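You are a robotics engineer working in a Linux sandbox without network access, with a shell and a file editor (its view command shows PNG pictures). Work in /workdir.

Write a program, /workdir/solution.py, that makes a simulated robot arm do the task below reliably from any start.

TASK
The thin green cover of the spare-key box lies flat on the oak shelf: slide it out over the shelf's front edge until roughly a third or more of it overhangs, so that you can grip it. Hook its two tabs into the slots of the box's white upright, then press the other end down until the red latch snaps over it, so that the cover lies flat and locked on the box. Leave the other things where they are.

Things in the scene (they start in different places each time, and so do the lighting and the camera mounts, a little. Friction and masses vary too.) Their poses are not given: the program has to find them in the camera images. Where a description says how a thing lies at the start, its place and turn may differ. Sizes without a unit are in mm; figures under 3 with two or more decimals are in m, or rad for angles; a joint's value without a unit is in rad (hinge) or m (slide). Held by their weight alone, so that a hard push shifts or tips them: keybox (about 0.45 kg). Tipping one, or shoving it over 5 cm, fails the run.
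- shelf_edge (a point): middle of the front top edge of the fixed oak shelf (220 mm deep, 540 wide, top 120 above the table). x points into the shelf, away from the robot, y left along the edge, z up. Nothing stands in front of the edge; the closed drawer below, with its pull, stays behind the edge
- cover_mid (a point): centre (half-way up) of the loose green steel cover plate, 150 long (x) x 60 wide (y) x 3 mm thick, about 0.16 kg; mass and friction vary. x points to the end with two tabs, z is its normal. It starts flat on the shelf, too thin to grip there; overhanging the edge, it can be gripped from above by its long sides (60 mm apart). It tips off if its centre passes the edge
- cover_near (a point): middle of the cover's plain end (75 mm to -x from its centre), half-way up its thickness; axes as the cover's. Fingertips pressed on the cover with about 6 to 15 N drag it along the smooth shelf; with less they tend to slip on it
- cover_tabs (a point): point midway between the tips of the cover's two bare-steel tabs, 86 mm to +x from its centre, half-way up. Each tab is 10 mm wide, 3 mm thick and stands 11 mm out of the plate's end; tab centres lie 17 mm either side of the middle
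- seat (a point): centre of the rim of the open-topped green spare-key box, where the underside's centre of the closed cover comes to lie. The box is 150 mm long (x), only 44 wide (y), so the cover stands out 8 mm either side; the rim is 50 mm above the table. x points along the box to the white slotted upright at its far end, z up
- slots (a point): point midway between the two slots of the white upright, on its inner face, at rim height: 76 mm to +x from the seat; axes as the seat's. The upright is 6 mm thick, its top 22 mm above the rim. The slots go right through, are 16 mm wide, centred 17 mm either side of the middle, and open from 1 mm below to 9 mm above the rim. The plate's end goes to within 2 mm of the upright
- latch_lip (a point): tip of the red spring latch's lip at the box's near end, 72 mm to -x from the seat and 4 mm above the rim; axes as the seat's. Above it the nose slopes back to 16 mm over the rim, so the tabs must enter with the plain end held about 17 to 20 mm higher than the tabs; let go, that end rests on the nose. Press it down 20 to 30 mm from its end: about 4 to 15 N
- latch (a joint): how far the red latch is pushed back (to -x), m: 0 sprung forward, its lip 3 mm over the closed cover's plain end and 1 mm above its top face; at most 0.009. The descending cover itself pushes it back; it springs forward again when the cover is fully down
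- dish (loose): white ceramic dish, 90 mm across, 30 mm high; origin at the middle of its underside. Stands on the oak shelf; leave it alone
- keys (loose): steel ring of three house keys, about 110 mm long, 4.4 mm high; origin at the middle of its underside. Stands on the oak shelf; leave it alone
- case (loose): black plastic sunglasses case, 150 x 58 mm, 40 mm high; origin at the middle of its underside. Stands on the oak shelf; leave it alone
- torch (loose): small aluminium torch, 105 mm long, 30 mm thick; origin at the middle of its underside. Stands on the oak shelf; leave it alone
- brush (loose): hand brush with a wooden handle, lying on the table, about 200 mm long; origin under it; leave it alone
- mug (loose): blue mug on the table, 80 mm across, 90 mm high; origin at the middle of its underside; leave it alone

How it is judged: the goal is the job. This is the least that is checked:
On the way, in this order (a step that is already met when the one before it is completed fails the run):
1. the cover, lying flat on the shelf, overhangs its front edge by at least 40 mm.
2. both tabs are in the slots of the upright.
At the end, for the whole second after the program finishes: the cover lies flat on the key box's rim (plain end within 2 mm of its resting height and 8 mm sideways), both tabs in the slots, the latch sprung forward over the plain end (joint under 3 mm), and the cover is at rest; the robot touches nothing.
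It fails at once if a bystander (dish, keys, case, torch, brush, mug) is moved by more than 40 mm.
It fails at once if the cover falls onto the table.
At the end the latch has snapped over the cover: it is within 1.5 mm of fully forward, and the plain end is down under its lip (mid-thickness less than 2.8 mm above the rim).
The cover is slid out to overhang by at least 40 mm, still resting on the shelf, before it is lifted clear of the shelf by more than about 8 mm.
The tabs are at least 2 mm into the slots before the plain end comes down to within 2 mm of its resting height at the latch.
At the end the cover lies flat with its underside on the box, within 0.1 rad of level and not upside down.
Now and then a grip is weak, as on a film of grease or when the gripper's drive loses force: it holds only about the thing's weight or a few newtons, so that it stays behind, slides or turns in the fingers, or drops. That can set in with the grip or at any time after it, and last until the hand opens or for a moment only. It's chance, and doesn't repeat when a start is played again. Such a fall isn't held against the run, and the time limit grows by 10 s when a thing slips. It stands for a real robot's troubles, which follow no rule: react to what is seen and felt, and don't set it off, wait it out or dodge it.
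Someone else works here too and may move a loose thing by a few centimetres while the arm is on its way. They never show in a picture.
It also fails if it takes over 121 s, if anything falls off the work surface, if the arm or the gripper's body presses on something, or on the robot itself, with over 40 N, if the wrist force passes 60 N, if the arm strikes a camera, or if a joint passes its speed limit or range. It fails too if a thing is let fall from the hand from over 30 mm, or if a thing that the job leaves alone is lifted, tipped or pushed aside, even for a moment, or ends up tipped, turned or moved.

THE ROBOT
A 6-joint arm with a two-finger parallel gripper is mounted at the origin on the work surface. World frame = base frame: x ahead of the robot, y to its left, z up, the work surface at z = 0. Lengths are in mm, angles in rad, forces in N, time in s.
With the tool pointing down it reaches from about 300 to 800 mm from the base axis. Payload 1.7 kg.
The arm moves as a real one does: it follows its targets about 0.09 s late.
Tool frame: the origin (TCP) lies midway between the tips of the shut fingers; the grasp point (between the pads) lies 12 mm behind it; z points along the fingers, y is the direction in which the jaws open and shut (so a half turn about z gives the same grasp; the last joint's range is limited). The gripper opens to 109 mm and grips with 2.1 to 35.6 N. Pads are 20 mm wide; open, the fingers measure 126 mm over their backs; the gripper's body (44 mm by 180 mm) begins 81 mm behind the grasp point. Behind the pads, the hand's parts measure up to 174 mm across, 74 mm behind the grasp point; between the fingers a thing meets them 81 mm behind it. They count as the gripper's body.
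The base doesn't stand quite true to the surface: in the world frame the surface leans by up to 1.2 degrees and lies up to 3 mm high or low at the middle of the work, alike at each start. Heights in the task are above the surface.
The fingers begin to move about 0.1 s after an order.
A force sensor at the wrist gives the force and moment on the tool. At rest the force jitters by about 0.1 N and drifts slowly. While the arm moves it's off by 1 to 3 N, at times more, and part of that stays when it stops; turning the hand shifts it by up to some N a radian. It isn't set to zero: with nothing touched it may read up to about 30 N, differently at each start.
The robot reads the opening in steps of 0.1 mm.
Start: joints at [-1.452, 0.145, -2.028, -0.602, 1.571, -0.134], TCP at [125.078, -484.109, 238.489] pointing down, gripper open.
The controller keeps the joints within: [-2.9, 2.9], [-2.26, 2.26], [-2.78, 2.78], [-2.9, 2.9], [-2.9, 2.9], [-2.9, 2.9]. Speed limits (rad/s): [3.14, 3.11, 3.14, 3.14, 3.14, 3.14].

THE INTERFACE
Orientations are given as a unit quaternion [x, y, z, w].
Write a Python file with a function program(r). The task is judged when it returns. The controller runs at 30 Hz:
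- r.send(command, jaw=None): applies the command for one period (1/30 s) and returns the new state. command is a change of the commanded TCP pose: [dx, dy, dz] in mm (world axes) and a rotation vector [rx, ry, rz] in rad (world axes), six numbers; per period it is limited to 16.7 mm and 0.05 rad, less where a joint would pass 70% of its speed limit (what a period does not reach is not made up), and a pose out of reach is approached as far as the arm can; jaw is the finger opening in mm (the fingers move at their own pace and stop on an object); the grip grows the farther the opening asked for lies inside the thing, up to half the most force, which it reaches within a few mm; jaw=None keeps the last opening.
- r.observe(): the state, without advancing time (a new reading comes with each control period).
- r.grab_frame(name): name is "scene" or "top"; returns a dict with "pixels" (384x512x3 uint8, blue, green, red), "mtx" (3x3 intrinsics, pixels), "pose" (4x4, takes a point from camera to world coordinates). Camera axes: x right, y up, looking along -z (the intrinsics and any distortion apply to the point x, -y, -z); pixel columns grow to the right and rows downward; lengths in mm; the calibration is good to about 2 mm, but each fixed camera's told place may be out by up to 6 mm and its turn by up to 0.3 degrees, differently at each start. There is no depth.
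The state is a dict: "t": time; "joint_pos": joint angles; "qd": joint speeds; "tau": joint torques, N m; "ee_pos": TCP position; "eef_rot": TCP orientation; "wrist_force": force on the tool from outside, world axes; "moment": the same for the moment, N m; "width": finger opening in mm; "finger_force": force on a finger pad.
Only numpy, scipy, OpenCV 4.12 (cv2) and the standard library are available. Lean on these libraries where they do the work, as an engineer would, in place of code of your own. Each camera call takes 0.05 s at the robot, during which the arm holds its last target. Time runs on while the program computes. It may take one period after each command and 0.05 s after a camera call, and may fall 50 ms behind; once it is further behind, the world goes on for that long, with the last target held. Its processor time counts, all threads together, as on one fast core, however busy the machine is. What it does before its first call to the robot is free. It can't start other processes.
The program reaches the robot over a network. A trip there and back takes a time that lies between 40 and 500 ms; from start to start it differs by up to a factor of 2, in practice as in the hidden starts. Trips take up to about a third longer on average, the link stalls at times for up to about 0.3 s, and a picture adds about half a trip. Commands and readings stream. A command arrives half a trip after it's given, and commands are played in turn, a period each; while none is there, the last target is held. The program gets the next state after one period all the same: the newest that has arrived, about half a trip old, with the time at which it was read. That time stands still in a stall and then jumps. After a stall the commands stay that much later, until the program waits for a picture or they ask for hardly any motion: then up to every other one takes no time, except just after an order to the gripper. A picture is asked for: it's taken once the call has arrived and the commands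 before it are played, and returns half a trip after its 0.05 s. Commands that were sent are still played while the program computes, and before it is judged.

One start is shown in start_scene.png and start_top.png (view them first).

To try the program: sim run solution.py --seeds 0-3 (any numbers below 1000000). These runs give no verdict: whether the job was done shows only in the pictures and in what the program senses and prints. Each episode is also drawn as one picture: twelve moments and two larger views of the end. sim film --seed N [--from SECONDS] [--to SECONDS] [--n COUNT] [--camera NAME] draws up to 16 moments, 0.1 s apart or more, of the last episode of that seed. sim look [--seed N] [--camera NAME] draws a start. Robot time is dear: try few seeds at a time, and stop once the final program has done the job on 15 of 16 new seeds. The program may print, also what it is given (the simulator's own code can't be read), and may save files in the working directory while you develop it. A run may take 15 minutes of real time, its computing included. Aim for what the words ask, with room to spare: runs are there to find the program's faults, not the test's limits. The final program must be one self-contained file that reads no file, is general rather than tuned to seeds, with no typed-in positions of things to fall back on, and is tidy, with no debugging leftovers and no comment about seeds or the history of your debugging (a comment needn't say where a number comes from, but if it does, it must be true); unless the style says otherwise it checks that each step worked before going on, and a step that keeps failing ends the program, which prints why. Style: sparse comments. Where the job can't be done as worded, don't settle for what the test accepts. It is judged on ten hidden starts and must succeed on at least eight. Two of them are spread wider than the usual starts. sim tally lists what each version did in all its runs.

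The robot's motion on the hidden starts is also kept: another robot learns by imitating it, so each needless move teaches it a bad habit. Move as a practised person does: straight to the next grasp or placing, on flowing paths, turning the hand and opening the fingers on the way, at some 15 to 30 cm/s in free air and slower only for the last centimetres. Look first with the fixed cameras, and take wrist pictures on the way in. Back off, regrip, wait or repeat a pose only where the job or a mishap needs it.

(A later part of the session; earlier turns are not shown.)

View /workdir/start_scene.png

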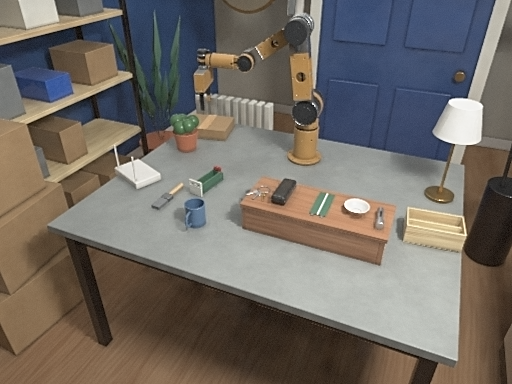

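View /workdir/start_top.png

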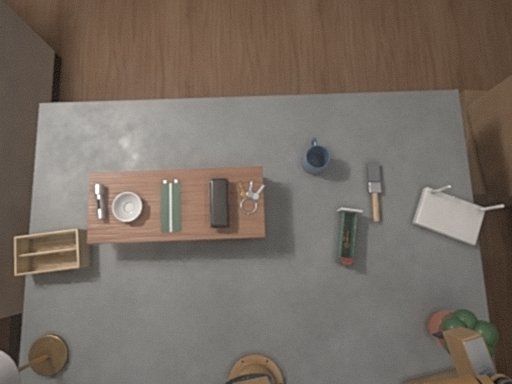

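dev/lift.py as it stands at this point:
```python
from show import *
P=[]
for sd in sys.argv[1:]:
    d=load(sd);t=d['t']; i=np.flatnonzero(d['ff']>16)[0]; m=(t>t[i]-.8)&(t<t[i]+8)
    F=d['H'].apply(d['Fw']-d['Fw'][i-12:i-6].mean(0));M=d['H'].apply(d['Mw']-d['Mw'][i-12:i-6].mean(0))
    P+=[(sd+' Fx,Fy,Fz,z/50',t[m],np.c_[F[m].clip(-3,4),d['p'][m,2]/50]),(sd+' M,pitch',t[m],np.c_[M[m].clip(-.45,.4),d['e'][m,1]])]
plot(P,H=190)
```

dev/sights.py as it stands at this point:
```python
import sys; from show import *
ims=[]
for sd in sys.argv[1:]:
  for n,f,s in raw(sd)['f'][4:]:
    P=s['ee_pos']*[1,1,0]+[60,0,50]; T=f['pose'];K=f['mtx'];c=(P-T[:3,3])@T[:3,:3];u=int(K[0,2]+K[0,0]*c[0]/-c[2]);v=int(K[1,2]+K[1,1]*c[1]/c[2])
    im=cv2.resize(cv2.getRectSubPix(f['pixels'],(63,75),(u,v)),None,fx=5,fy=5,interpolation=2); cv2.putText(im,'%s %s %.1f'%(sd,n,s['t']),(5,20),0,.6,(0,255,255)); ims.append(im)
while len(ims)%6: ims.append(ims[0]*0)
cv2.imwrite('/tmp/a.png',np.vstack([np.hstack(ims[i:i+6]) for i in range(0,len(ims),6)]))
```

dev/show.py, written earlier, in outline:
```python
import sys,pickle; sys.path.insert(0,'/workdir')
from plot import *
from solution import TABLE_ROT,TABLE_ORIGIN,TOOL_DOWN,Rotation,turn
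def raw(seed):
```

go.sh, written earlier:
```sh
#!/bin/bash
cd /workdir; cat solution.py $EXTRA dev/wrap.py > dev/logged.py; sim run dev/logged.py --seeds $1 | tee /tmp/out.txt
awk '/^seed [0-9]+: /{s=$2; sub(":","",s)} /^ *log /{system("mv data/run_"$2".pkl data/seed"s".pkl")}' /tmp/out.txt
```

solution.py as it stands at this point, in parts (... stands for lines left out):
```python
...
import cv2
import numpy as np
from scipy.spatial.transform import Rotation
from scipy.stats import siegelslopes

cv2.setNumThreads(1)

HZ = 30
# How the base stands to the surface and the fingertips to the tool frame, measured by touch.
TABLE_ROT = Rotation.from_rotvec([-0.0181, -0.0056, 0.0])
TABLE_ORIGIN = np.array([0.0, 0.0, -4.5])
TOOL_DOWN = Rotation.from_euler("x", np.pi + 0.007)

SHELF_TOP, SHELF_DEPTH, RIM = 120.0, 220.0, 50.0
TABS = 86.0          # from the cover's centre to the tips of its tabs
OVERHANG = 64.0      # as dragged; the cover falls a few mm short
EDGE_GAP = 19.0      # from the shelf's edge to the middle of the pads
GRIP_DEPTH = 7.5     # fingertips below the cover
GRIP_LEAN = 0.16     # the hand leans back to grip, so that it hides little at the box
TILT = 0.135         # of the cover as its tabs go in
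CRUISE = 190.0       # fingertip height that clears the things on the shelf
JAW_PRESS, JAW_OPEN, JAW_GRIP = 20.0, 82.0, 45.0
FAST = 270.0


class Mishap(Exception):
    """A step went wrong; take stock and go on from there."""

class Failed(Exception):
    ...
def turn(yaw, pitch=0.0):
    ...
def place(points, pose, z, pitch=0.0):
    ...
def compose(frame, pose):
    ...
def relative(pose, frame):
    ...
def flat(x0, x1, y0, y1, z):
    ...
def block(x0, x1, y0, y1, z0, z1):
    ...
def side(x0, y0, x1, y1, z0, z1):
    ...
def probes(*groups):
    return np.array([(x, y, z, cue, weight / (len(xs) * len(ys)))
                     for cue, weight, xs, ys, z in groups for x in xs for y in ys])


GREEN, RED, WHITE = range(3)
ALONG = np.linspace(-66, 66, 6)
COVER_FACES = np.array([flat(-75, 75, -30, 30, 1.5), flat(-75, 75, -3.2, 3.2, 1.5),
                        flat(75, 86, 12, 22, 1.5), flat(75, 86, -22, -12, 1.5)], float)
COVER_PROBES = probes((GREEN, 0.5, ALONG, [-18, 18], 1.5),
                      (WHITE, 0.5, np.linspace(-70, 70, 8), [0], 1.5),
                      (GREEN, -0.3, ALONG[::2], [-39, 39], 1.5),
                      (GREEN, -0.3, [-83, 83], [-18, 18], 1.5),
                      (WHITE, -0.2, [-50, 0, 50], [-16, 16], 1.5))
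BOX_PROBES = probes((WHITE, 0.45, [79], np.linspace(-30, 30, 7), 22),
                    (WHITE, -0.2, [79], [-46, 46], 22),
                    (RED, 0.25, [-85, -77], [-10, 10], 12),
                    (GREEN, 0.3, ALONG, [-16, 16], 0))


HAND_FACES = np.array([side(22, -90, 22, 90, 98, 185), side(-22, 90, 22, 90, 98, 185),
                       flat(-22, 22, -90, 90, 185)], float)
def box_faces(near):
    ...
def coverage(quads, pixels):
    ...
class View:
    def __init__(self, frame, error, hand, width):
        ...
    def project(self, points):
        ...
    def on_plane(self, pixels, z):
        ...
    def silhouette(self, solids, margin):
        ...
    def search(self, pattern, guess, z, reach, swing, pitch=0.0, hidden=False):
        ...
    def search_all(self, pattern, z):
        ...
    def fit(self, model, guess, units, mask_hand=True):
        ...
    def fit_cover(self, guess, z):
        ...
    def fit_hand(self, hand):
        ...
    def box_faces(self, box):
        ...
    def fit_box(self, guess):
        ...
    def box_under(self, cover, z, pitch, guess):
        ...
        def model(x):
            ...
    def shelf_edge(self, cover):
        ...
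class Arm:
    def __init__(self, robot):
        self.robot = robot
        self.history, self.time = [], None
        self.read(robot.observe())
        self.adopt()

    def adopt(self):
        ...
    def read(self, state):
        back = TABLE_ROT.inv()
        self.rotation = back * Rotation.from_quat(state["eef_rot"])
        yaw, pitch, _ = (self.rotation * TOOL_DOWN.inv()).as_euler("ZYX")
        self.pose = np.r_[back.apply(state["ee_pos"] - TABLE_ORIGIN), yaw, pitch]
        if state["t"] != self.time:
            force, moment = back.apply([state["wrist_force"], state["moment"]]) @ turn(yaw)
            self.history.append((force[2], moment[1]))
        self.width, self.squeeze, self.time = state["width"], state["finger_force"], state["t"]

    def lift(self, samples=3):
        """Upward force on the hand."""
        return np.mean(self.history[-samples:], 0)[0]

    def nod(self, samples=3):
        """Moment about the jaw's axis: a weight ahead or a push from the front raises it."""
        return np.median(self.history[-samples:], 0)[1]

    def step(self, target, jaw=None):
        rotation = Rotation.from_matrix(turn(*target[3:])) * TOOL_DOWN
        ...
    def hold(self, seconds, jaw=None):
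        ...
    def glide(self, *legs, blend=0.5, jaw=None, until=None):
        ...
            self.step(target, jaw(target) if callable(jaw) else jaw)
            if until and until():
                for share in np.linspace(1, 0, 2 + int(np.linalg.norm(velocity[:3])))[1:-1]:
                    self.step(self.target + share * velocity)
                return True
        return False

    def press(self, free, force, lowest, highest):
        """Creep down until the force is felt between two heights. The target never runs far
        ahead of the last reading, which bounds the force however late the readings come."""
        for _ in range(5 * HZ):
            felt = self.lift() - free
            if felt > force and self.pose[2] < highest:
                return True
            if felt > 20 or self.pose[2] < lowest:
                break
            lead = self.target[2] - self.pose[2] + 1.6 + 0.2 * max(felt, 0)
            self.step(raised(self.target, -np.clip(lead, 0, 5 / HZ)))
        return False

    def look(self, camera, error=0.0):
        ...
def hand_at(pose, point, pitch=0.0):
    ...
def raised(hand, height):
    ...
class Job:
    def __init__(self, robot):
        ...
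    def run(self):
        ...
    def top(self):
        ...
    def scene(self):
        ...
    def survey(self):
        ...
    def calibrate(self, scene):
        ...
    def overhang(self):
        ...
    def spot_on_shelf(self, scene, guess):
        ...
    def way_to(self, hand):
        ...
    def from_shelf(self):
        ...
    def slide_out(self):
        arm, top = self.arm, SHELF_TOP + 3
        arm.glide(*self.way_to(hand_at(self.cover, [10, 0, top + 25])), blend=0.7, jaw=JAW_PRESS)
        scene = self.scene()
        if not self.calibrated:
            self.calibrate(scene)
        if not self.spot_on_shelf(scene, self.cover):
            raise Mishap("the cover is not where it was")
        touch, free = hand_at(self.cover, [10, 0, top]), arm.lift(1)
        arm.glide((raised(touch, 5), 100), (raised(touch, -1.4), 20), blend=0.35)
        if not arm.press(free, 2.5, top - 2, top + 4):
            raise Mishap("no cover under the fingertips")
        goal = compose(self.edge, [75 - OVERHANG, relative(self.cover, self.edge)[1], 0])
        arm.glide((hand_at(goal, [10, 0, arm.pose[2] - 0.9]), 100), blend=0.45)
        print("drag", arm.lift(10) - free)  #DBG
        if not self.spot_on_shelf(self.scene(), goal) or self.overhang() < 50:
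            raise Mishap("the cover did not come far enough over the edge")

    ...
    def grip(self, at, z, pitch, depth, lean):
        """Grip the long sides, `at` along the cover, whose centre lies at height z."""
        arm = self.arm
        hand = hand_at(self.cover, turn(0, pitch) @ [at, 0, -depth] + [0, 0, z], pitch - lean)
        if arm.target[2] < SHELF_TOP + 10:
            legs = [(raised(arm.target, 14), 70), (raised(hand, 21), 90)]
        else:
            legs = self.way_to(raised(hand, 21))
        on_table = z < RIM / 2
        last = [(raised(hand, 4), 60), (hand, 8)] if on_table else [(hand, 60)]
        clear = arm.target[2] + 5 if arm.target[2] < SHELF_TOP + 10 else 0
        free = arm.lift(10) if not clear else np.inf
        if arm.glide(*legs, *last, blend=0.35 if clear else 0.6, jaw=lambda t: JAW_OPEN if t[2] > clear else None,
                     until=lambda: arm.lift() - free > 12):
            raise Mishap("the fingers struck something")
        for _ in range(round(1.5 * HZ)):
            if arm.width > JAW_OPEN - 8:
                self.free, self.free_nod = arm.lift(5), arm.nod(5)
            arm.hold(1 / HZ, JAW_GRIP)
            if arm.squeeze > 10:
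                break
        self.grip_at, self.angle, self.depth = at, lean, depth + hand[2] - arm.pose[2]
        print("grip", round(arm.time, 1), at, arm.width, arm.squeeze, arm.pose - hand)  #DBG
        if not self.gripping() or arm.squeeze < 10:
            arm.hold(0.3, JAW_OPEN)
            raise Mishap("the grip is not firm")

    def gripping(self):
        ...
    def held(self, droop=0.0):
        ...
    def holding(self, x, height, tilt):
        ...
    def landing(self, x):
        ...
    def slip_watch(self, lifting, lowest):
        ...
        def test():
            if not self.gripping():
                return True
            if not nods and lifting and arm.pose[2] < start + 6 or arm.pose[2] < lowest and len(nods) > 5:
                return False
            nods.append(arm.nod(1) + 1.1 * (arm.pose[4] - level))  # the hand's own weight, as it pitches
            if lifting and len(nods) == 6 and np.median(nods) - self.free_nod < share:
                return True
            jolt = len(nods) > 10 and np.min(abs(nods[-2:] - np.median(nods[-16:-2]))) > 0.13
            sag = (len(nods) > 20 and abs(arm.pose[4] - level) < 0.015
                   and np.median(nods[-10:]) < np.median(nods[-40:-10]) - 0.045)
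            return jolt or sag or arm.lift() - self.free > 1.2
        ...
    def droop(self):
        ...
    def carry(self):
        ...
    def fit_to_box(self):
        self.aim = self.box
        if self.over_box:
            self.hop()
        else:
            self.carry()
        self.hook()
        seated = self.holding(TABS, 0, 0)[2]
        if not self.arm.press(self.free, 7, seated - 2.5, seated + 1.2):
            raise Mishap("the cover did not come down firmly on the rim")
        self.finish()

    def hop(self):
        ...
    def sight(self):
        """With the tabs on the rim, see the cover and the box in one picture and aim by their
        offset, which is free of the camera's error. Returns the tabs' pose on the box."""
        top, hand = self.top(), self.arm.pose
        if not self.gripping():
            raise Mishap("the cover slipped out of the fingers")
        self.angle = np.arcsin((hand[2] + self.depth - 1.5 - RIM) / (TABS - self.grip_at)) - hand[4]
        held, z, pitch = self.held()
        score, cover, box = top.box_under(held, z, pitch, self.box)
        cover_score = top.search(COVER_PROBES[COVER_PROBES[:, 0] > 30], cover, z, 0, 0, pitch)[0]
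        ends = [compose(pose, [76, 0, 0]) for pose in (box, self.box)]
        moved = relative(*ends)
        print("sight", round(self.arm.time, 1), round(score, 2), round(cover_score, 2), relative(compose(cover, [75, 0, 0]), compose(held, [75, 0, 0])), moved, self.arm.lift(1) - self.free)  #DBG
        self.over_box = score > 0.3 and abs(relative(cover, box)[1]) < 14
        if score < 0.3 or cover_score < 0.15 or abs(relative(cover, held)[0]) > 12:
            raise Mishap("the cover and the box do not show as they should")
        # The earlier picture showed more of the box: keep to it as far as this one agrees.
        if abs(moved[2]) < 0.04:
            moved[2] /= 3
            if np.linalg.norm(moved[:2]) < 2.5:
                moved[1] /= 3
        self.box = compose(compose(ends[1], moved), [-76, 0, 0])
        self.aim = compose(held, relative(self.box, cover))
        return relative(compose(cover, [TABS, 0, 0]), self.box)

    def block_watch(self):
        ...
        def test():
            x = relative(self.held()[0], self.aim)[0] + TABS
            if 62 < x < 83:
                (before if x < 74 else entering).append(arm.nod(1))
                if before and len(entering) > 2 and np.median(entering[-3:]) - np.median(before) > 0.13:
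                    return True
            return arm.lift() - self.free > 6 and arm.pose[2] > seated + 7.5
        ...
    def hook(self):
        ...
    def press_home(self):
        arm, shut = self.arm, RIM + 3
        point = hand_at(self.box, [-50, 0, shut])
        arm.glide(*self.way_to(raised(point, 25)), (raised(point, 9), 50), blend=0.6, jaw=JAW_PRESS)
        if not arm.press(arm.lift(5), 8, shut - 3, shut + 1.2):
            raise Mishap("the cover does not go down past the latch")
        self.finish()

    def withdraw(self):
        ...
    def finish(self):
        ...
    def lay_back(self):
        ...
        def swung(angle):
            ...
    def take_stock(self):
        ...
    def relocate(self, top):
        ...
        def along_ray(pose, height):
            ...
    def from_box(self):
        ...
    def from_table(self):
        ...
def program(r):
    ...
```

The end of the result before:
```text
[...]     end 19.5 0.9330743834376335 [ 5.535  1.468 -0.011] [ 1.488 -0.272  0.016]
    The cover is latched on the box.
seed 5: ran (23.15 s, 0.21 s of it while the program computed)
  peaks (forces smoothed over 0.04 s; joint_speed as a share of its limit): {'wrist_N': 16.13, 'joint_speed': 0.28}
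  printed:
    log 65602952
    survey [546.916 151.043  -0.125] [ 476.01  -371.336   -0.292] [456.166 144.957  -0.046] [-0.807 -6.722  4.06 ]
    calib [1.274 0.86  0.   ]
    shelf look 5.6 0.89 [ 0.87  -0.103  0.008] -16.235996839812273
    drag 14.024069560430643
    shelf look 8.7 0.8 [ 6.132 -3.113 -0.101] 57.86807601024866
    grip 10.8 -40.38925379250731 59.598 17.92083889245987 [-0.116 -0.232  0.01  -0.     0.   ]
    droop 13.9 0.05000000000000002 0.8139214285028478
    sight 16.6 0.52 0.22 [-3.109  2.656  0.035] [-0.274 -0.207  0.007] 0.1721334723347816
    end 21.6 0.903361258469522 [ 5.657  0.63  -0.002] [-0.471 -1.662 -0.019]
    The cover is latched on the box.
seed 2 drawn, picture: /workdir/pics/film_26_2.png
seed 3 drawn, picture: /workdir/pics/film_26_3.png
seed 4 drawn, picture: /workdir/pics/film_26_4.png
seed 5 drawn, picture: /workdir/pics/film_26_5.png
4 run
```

```bash
cd /workdir/dev; python3 lift.py 2 3 4 5; python3 sights.py 2 3 4 5; cat > mon.py <<'E'
from show import *
for sd in sys.argv[1:]:
    d=load(sd);t=d['t']; u=np.r_[True,np.diff(t)>0]; t=t[u];z=d['p'][u,2];My=d['M'][u,1];pit=d['e'][u,1];Fz=d['F'][u,2];ff=d['ff'][u]
    i=np.flatnonzero((ff>16)&(d['w'][u]>50))[0]; j=np.flatnonzero(d['w'][u][:i]>74)[-1]
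    a=i+np.flatnonzero(z[i:]>z[i]+6)[0]; b=a+np.flatnonzero(z[a:]<93)[0]
    m=(My+1.1*(pit-pit[i]))[a:b]; n=len(m)
    jolt=[np.min(abs(m[k-2:k]-np.median(m[max(0,k-16):k-2]))) for k in range(11,n)]
    sag=[np.median(m[max(0,k-40):k-10])-np.median(m[k-10:k]) if abs(pit[a+k]-pit[i])<.015 else 0 for k in range(21,n)]
    f=np.convolve(Fz[a:b],np.ones(3)/3,'valid')-Fz[j-4:j+1].mean()
    print(sd,'lift %.3f jolt %.3f@%.1f sag %.3f@%.1f F %.2f@%.1f'%(np.median(m[:6])-np.median(My[j-4:j+1]),max(jolt),t[a+11+np.argmax(jolt)],max(sag),t[a+21+np.argmax(sag)],f.max(),t[a+f.argmax()]))
E
python3 mon.py 2 3 4 5
```

View /tmp/p.png

View /tmp/a.png

```text
2 lift 0.151 jolt 0.048@12.2 sag 0.035@12.4 F -0.87@14.1
3 lift 0.135 jolt 0.062@12.0 sag 0.032@12.2 F -0.87@12.1
4 lift 0.099 jolt 0.057@11.9 sag 0.019@12.0 F -0.14@11.9
5 lift 0.118 jolt 0.067@14.0 sag 0.107@14.2 F -0.12@12.2
```

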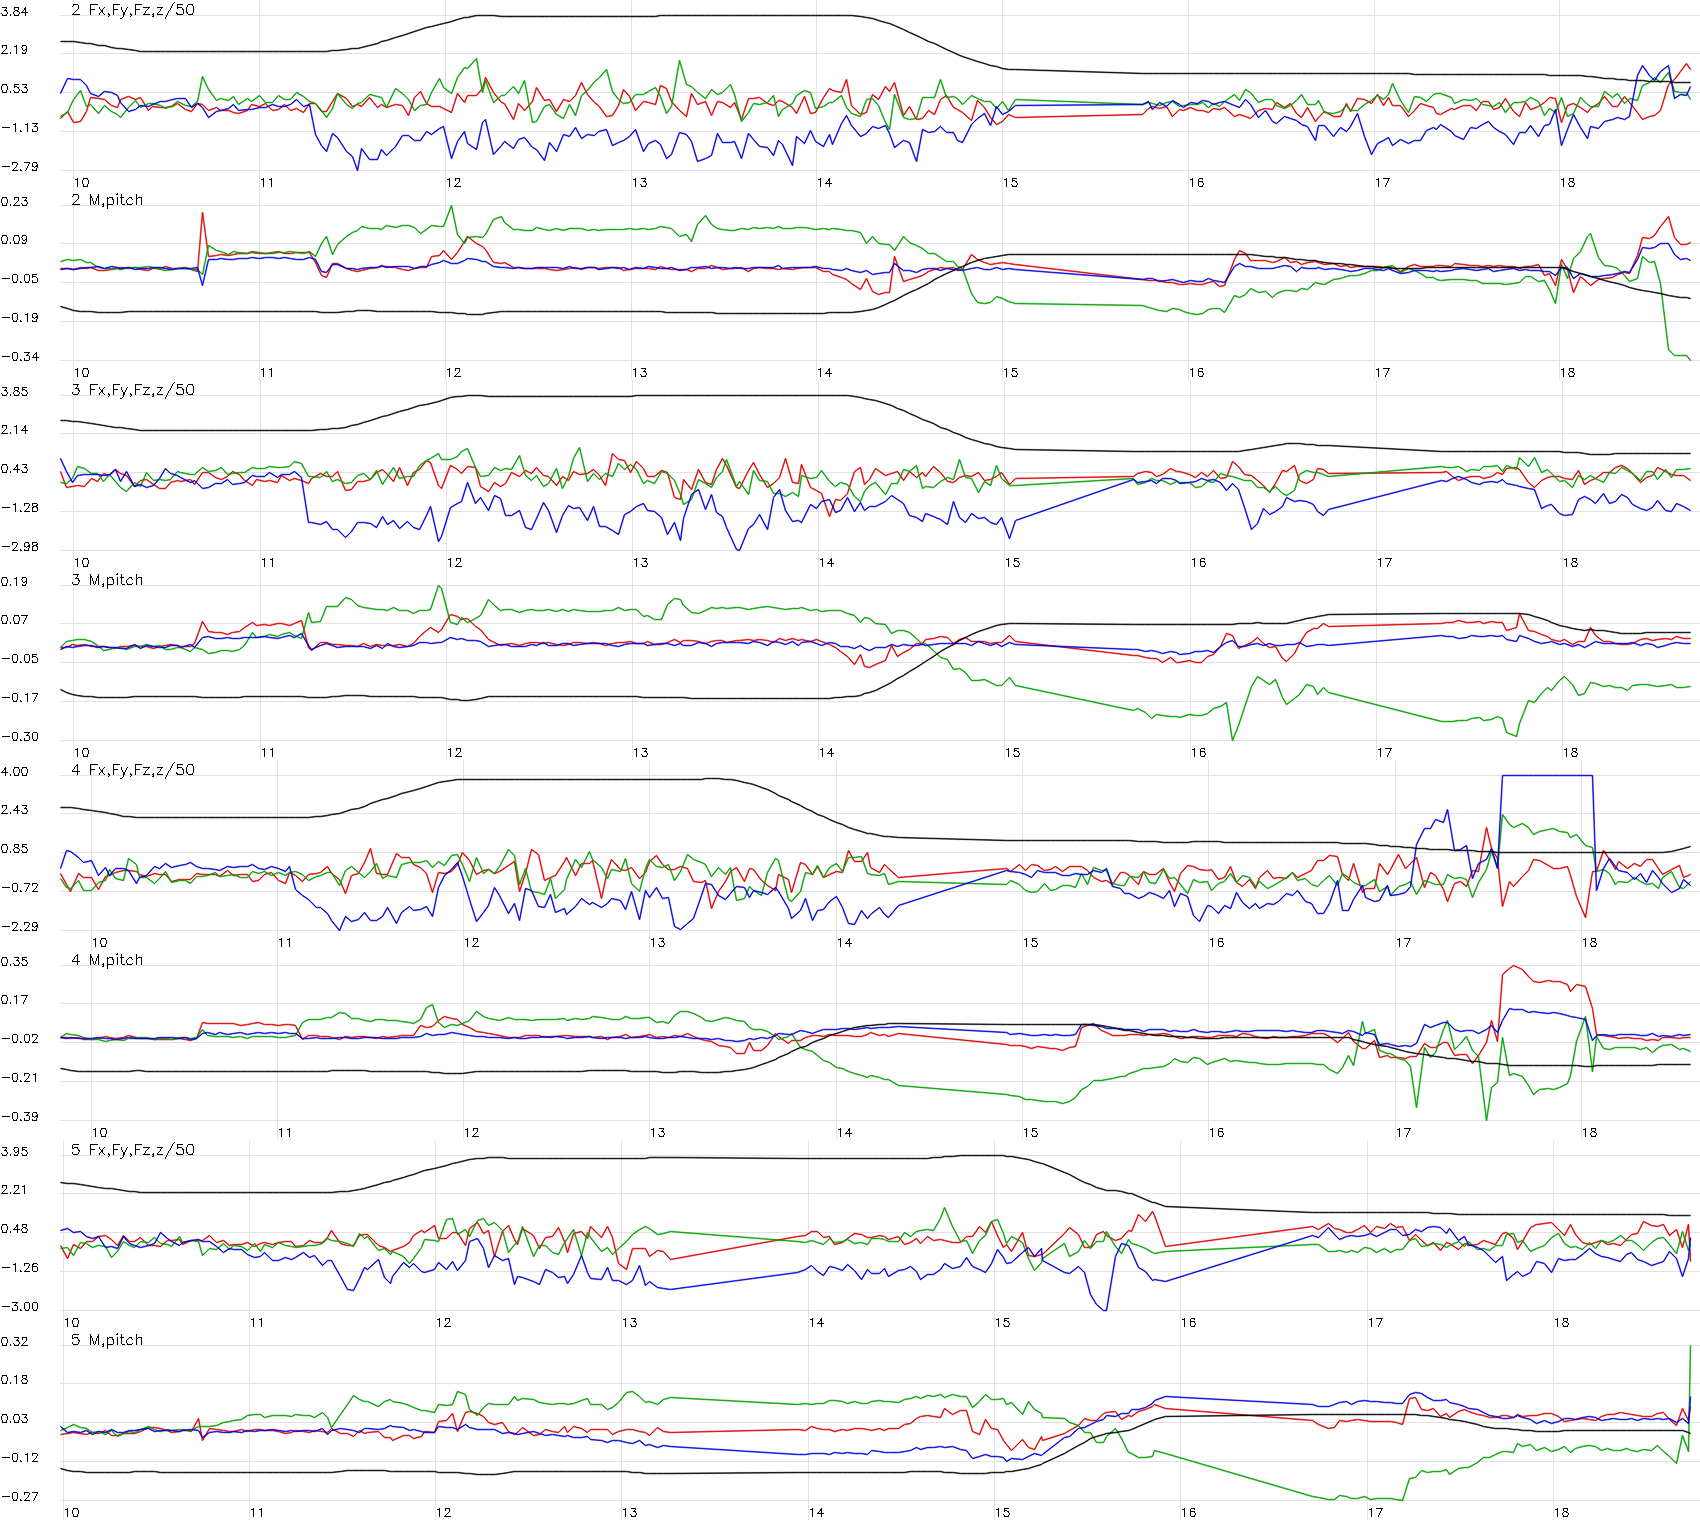

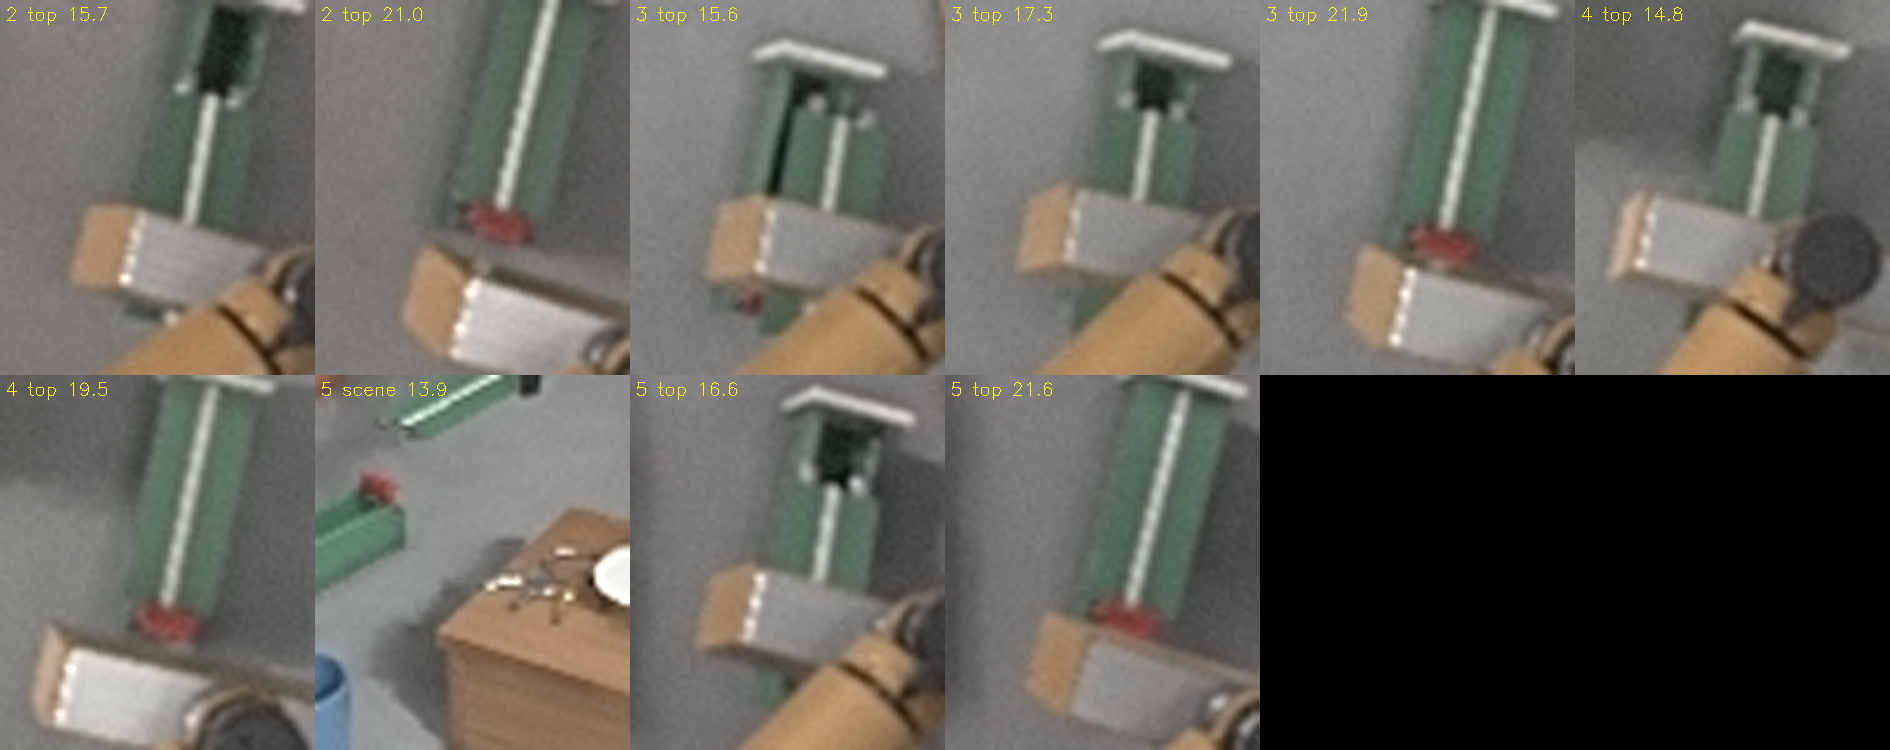

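```bash
cd /workdir; python3 - <<'E'
s=open('solution.py').read()
def rep(a,b,n=1):
    global s
    assert s.count(a)==n,(a,s.count(a)); s=s.replace(a,b)
rep("np.pi + 0.007","np.pi + 0.002")
rep("JAW_PRESS, JAW_OPEN, JAW_GRIP = 20.0,","JAW_SHUT, JAW_OPEN, JAW_GRIP = 0.0,")
s=s.replace("JAW_PRESS","JAW_SHUT")
rep('''            force, moment = back.apply([state["wrist_force"], state["moment"]]) @ turn(yaw)
            self.history.append((force[2], moment[1]))
''','''            self.history.append(back.apply([state["wrist_force"], state["moment"]]))
''')
rep('''    def lift(self''','''    def tare(self, samples):
        self.zero = np.mean(self.history[-samples:], 0)

    def lift(self''')
rep("np.mean(self.history[-samples:], 0)[0]","(np.mean(self.history[-samples:], 0) - self.zero)[0, 2]")
rep("def nod(self, samples=3):","def nod(self):")
rep("np.median(self.history[-samples:], 0)[1]","(self.history[-1] - self.zero)[1] @ turn(self.pose[3])[:, 1]")
rep("        self.read(robot.observe())\n        self.adopt()","        self.read(robot.observe())\n        self.adopt()\n        self.tare(1)")
rep("def press(self, free, force","def press(self, force")
rep("felt = self.lift() - free","felt = self.lift()")
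rep('''        touch, free = hand_at(self.cover, [10, 0, top]), arm.lift(1)
''','''        _, across, skew = relative(self.cover, self.edge)
        aside = np.clip(-130 * skew, -14, 14)  # pulled off-centre, the cover turns square to the edge
        touch = hand_at(self.cover, [10, aside, top])
        arm.tare(1)
''')
rep("arm.press(free, 2.5","arm.press(2.5")
rep("[75 - OVERHANG, relative(self.cover, self.edge)[1], 0])","[75 - OVERHANG, across, 0])")
rep("hand_at(goal, [10, 0, arm.pose[2] - 0.9])","hand_at(goal, [10, aside, arm.pose[2] - 0.7])")
rep('print("drag", arm.lift(10) - free)','print("drag", arm.lift(10), skew, aside)')
a=s.index("        if arm.target[2] < SHELF_TOP + 10:\n            legs");b=s.index("            arm.hold(1 / HZ, JAW_GRIP)")
s=s[:a]+'''        if arm.target[2] < SHELF_TOP + 10:  # still pressing on it
            arm.glide((raised(arm.target, 14), 70), (raised(hand, 21), 90), (hand, 60), blend=0.35,
                      jaw=lambda target: JAW_OPEN if target[2] > SHELF_TOP + 6 else None)
        else:
            arm.tare(1)
            if arm.glide(*self.way_to(raised(hand, 25)), (raised(hand, 3), 40), (hand, 8), jaw=JAW_OPEN,
                         until=lambda: arm.lift() > 12):
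                raise Mishap("the fingers struck something")
        for _ in range(round(1.5 * HZ)):
            if arm.width > JAW_OPEN - 8 and abs(arm.lift()) < 3:
                arm.tare(5)
'''+s[b:]
rep('''            if lifting and len(nods) == 6 and np.median(nods) - self.free_nod < share:''','''            if lifting and len(nods) == 6 and np.median(nods) < share:''')
s=s.replace("arm.nod(1)","arm.nod()").replace("arm.lift() - self.free","arm.lift()").replace("self.arm.lift(1) - self.free","self.arm.lift(1)")
rep("self.arm.press(self.free, 7","self.arm.press(7")
rep('''        if not arm.press(arm.lift(5), 8,''','''        arm.tare(5)
        if not arm.press(8,''')
rep("COVER_PROBES[COVER_PROBES[:, 0] > 30]","TAB_END_PROBES")
rep("cover_score < 0.15","cover_score < 0.5")
rep("BOX_PROBES = ","TAB_END_PROBES = probes((GREEN, 0.5, [60, 68], [-18, 18], 1.5), (WHITE, 0.5, [60, 68], [0], 1.5))\nBOX_PROBES = ")
rep("def lift(self, samples=3)","def lift(self, samples=3)")
open('solution.py','w').write(s)
E
grep -n "free" solution.py; dev/go.sh 6-11
```

```text
590:        offset, which is free of the camera's error. Returns the tabs' pose on the box."""
seed 6: ran (20.79 s, 0.28 s of it while the program computed)
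  peaks (forces smoothed over 0.04 s; joint_speed as a share of its limit): {'wrist_N': 16.01, 'joint_speed': 0.28}
  printed:
    log 63824010
    survey [522.179 116.759   0.082] [ 440.063 -339.773   -0.149] [421.199 131.954  -0.025] [ 3.194 -2.199 -3.591]
    calib [-5.216 -0.597  0.   ]
    shelf look 5.1 0.88 [-1.116 -0.074  0.001] -25.220100622474902
    drag 13.408489391205816 0.10792871548905604 -14.0
    shelf look 8.2 0.85 [ 7.403 -1.275 -0.093] 56.59658624337825
    grip 10.2 -41.311429801072784 59.598 17.766627967357635 [ 0.027  0.121  0.574  0.    -0.001]
    sight 14.6 0.51 0.94 [-1.534  1.926  0.004] [-0.125 -0.663  0.006] -0.07305416442181611
    end 19.3 0.881572331674397 [ 8.102  1.309 -0.006] [ 0.571 -2.721  0.011]
    The cover is latched on the box.
seed 7: ran (22.3 s, 0.19 s of it while the program computed)
  peaks (forces smoothed over 0.04 s; joint_speed as a share of its limit): {'wrist_N': 15.97, 'joint_speed': 0.28}
  printed:
    log 66544392
    survey [588.174 213.525  -0.118] [ 561.466 -290.742    0.069] [483.521 211.439  -0.053] [-4.905  7.573  4.365]
    calib [-1.271 -1.21  -0.   ]
    shelf look 5.5 0.93 [ 0.194 -0.126 -0.001] -29.584404358395247
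    drag 12.640586599218501 -0.06650937513336978 8.646218767338071
    shelf look 9.1 0.77 [ 0.826 -0.618  0.018] 63.174135157972444
    grip 11.1 -31.54531034926793 59.598 17.79092252254486 [-0.272  0.154 -0.271  0.001  0.   ]
    sight 15.8 0.47 1.0 [4.006 0.937 0.007] [-0.002 -1.531  0.009] -0.5819961550141459
    end 20.8 0.9252360320339601 [5.548 1.426 0.001] [ 0.095 -1.856 -0.008]
    The cover is latched on the box.
seed 8: ran (24.25 s, 0.17 s of it while the program computed)
  peaks (forces smoothed over 0.04 s; joint_speed as a share of its limit): {'wrist_N': 17.37, 'joint_speed': 0.29}; upsets: ['keybox was moved 16 mm at 15.0 s']
  printed:
    log 67482191
    survey [573.896 208.987  -0.017] [ 530.608 -299.595   -0.151] [484.347 195.254   0.052] [ 3.048  1.131 -4.904]
    calib [-1.222 -2.859  0.   ]
    shelf look 6.0 0.88 [-0.273 -0.194  0.006] -14.859993519806395
    drag 14.026453830557095 -0.06363686087205128 8.272791913366667
    shelf look 9.6 0.84 [ 3.412 -1.443 -0.013] 60.58770419318682
    grip 11.7 -33.91812651686443 59.598 17.80987948179245 [-0.234 -0.074 -0.379  0.     0.001]
    sight 16.2 0.56 1.0 [-3.314  0.147  0.017] [ 6.886 14.425  0.037] -0.8886174194562084
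    sight 18.0 0.51 0.99 [-1.297 -0.963  0.004] [0.026 0.026 0.018] -0.40728929423516114
    end 22.7 0.9353366182274234 [ 5.171  0.77  -0.003] [-0.286 -1.447  0.012]
    The cover is latched on the box.
seed 9: ran (24.24 s, 0.31 s of it while the program computed)
  peaks (forces smoothed over 0.04 s; joint_speed as a share of its limit): {'wrist_N': 17.01, 'joint_speed': 0.29}; upsets: ['keybox was moved 22 mm at 14.7 s']
  printed:
    log 67131004
    survey [545.68  206.802  -0.074] [ 468.741 -333.053    0.102] [457.108 185.969   0.051] [-2.578  3.143  2.592]
    calib [7.071 2.012 0.   ]
    shelf look 5.8 0.91 [-0.032 -0.206  0.004] -14.457753486375097
    drag 14.483075706952713 -0.12074546687542391 14.0
    shelf look 9.1 0.8 [ 5.504 -1.701  0.028] 58.49645780282993
    grip 11.2 -36.64506106517819 59.598 17.925404906272888 [-0.227 -0.053 -0.139  0.     0.   ]
    sight 16.0 0.39 0.91 [-4.206  3.092  0.021] [-20.518  -9.657   0.007] -0.5366262966152604
    sight 17.8 0.41 0.92 [-2.507  2.619  0.031] [ 0.214  0.892 -0.003] 0.17591998596652303
    end 22.7 0.9115436643051604 [ 2.432  0.041 -0.004] [-0.704 -0.603 -0.025]
    The cover is latched on the box.
seed 10: ran (21.37 s, 0.13 s of it while the program computed)
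  peaks (forces smoothed over 0.04 s; joint_speed as a share of its limit): {'wrist_N': 16.37, 'joint_speed': 0.28}
  printed:
    log 62393737
    survey [616.124 181.16   -0.12 ] [ 470.803 -299.382    0.075] [518.438 182.391  -0.072] [ 0.304  7.351 -3.34 ]
    calib [-2.536  1.554  0.   ]
    shelf look 5.4 0.88 [-0.267 -0.108  0.   ] -22.247617082571693
    drag 13.209040666140048 -0.04728314728840123 6.14680914749216
    shelf look 8.8 0.77 [ 3.881 -0.344 -0.004] 60.119105606574806
    grip 10.8 -34.035235808433384 59.598 17.913309931755066 [-0.346  0.277 -0.442  0.001  0.001]
    sight 15.3 0.53 0.99 [-2.323  1.936  0.006] [-0.354 -0.574  0.002] -0.124062970272103
    end 19.9 0.937988241300142 [ 4.613  1.123 -0.001] [ 0.616 -1.401 -0.011]
    The cover is latched on the box.
seed 11: ran (22.33 s, 0.19 s of it while the program computed)
  peaks (forces smoothed over 0.04 s; joint_speed as a share of its limit): {'wrist_N': 16.65, 'joint_speed': 0.28}
  printed:
    log 69651808
    survey [549.955 207.941  -0.084] [ 514.11  -295.022   -0.245] [442.883 218.168  -0.089] [ 2.314 -6.399 -0.749]
    calib [-8.5    0.377  0.   ]
    shelf look 5.5 0.89 [ 0.353 -0.113  0.001] -32.91055311083143
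    drag 12.29608289476512 0.006883050859965378 -0.8947966117954992
    shelf look 9.3 0.87 [ 1.063 -2.369 -0.001] 62.9365026495009
    grip 11.2 -31.112588289427215 59.598 17.803891003131866 [-0.168  0.019 -0.132  0.001  0.   ]
    sight 15.7 0.46 0.88 [2.928 1.003 0.015] [-0.052 -1.659  0.005] -0.5490190518722553
    end 20.8 0.8885202293594677 [ 5.189  3.474 -0.001] [ 0.771 -4.06  -0.006]
    The cover is latched on the box.
seed 6 drawn, picture: /workdir/pics/film_32_6.png
seed 7 drawn, picture: /workdir/pics/film_32_7.png
seed 8 drawn, picture: /workdir/pics/film_32_8.png
seed 9 drawn, picture: /workdir/pics/film_32_9.png
seed 10 drawn, picture: /workdir/pics/film_32_10.png
seed 11 drawn, picture: /workdir/pics/film_32_11.png
6 run
```

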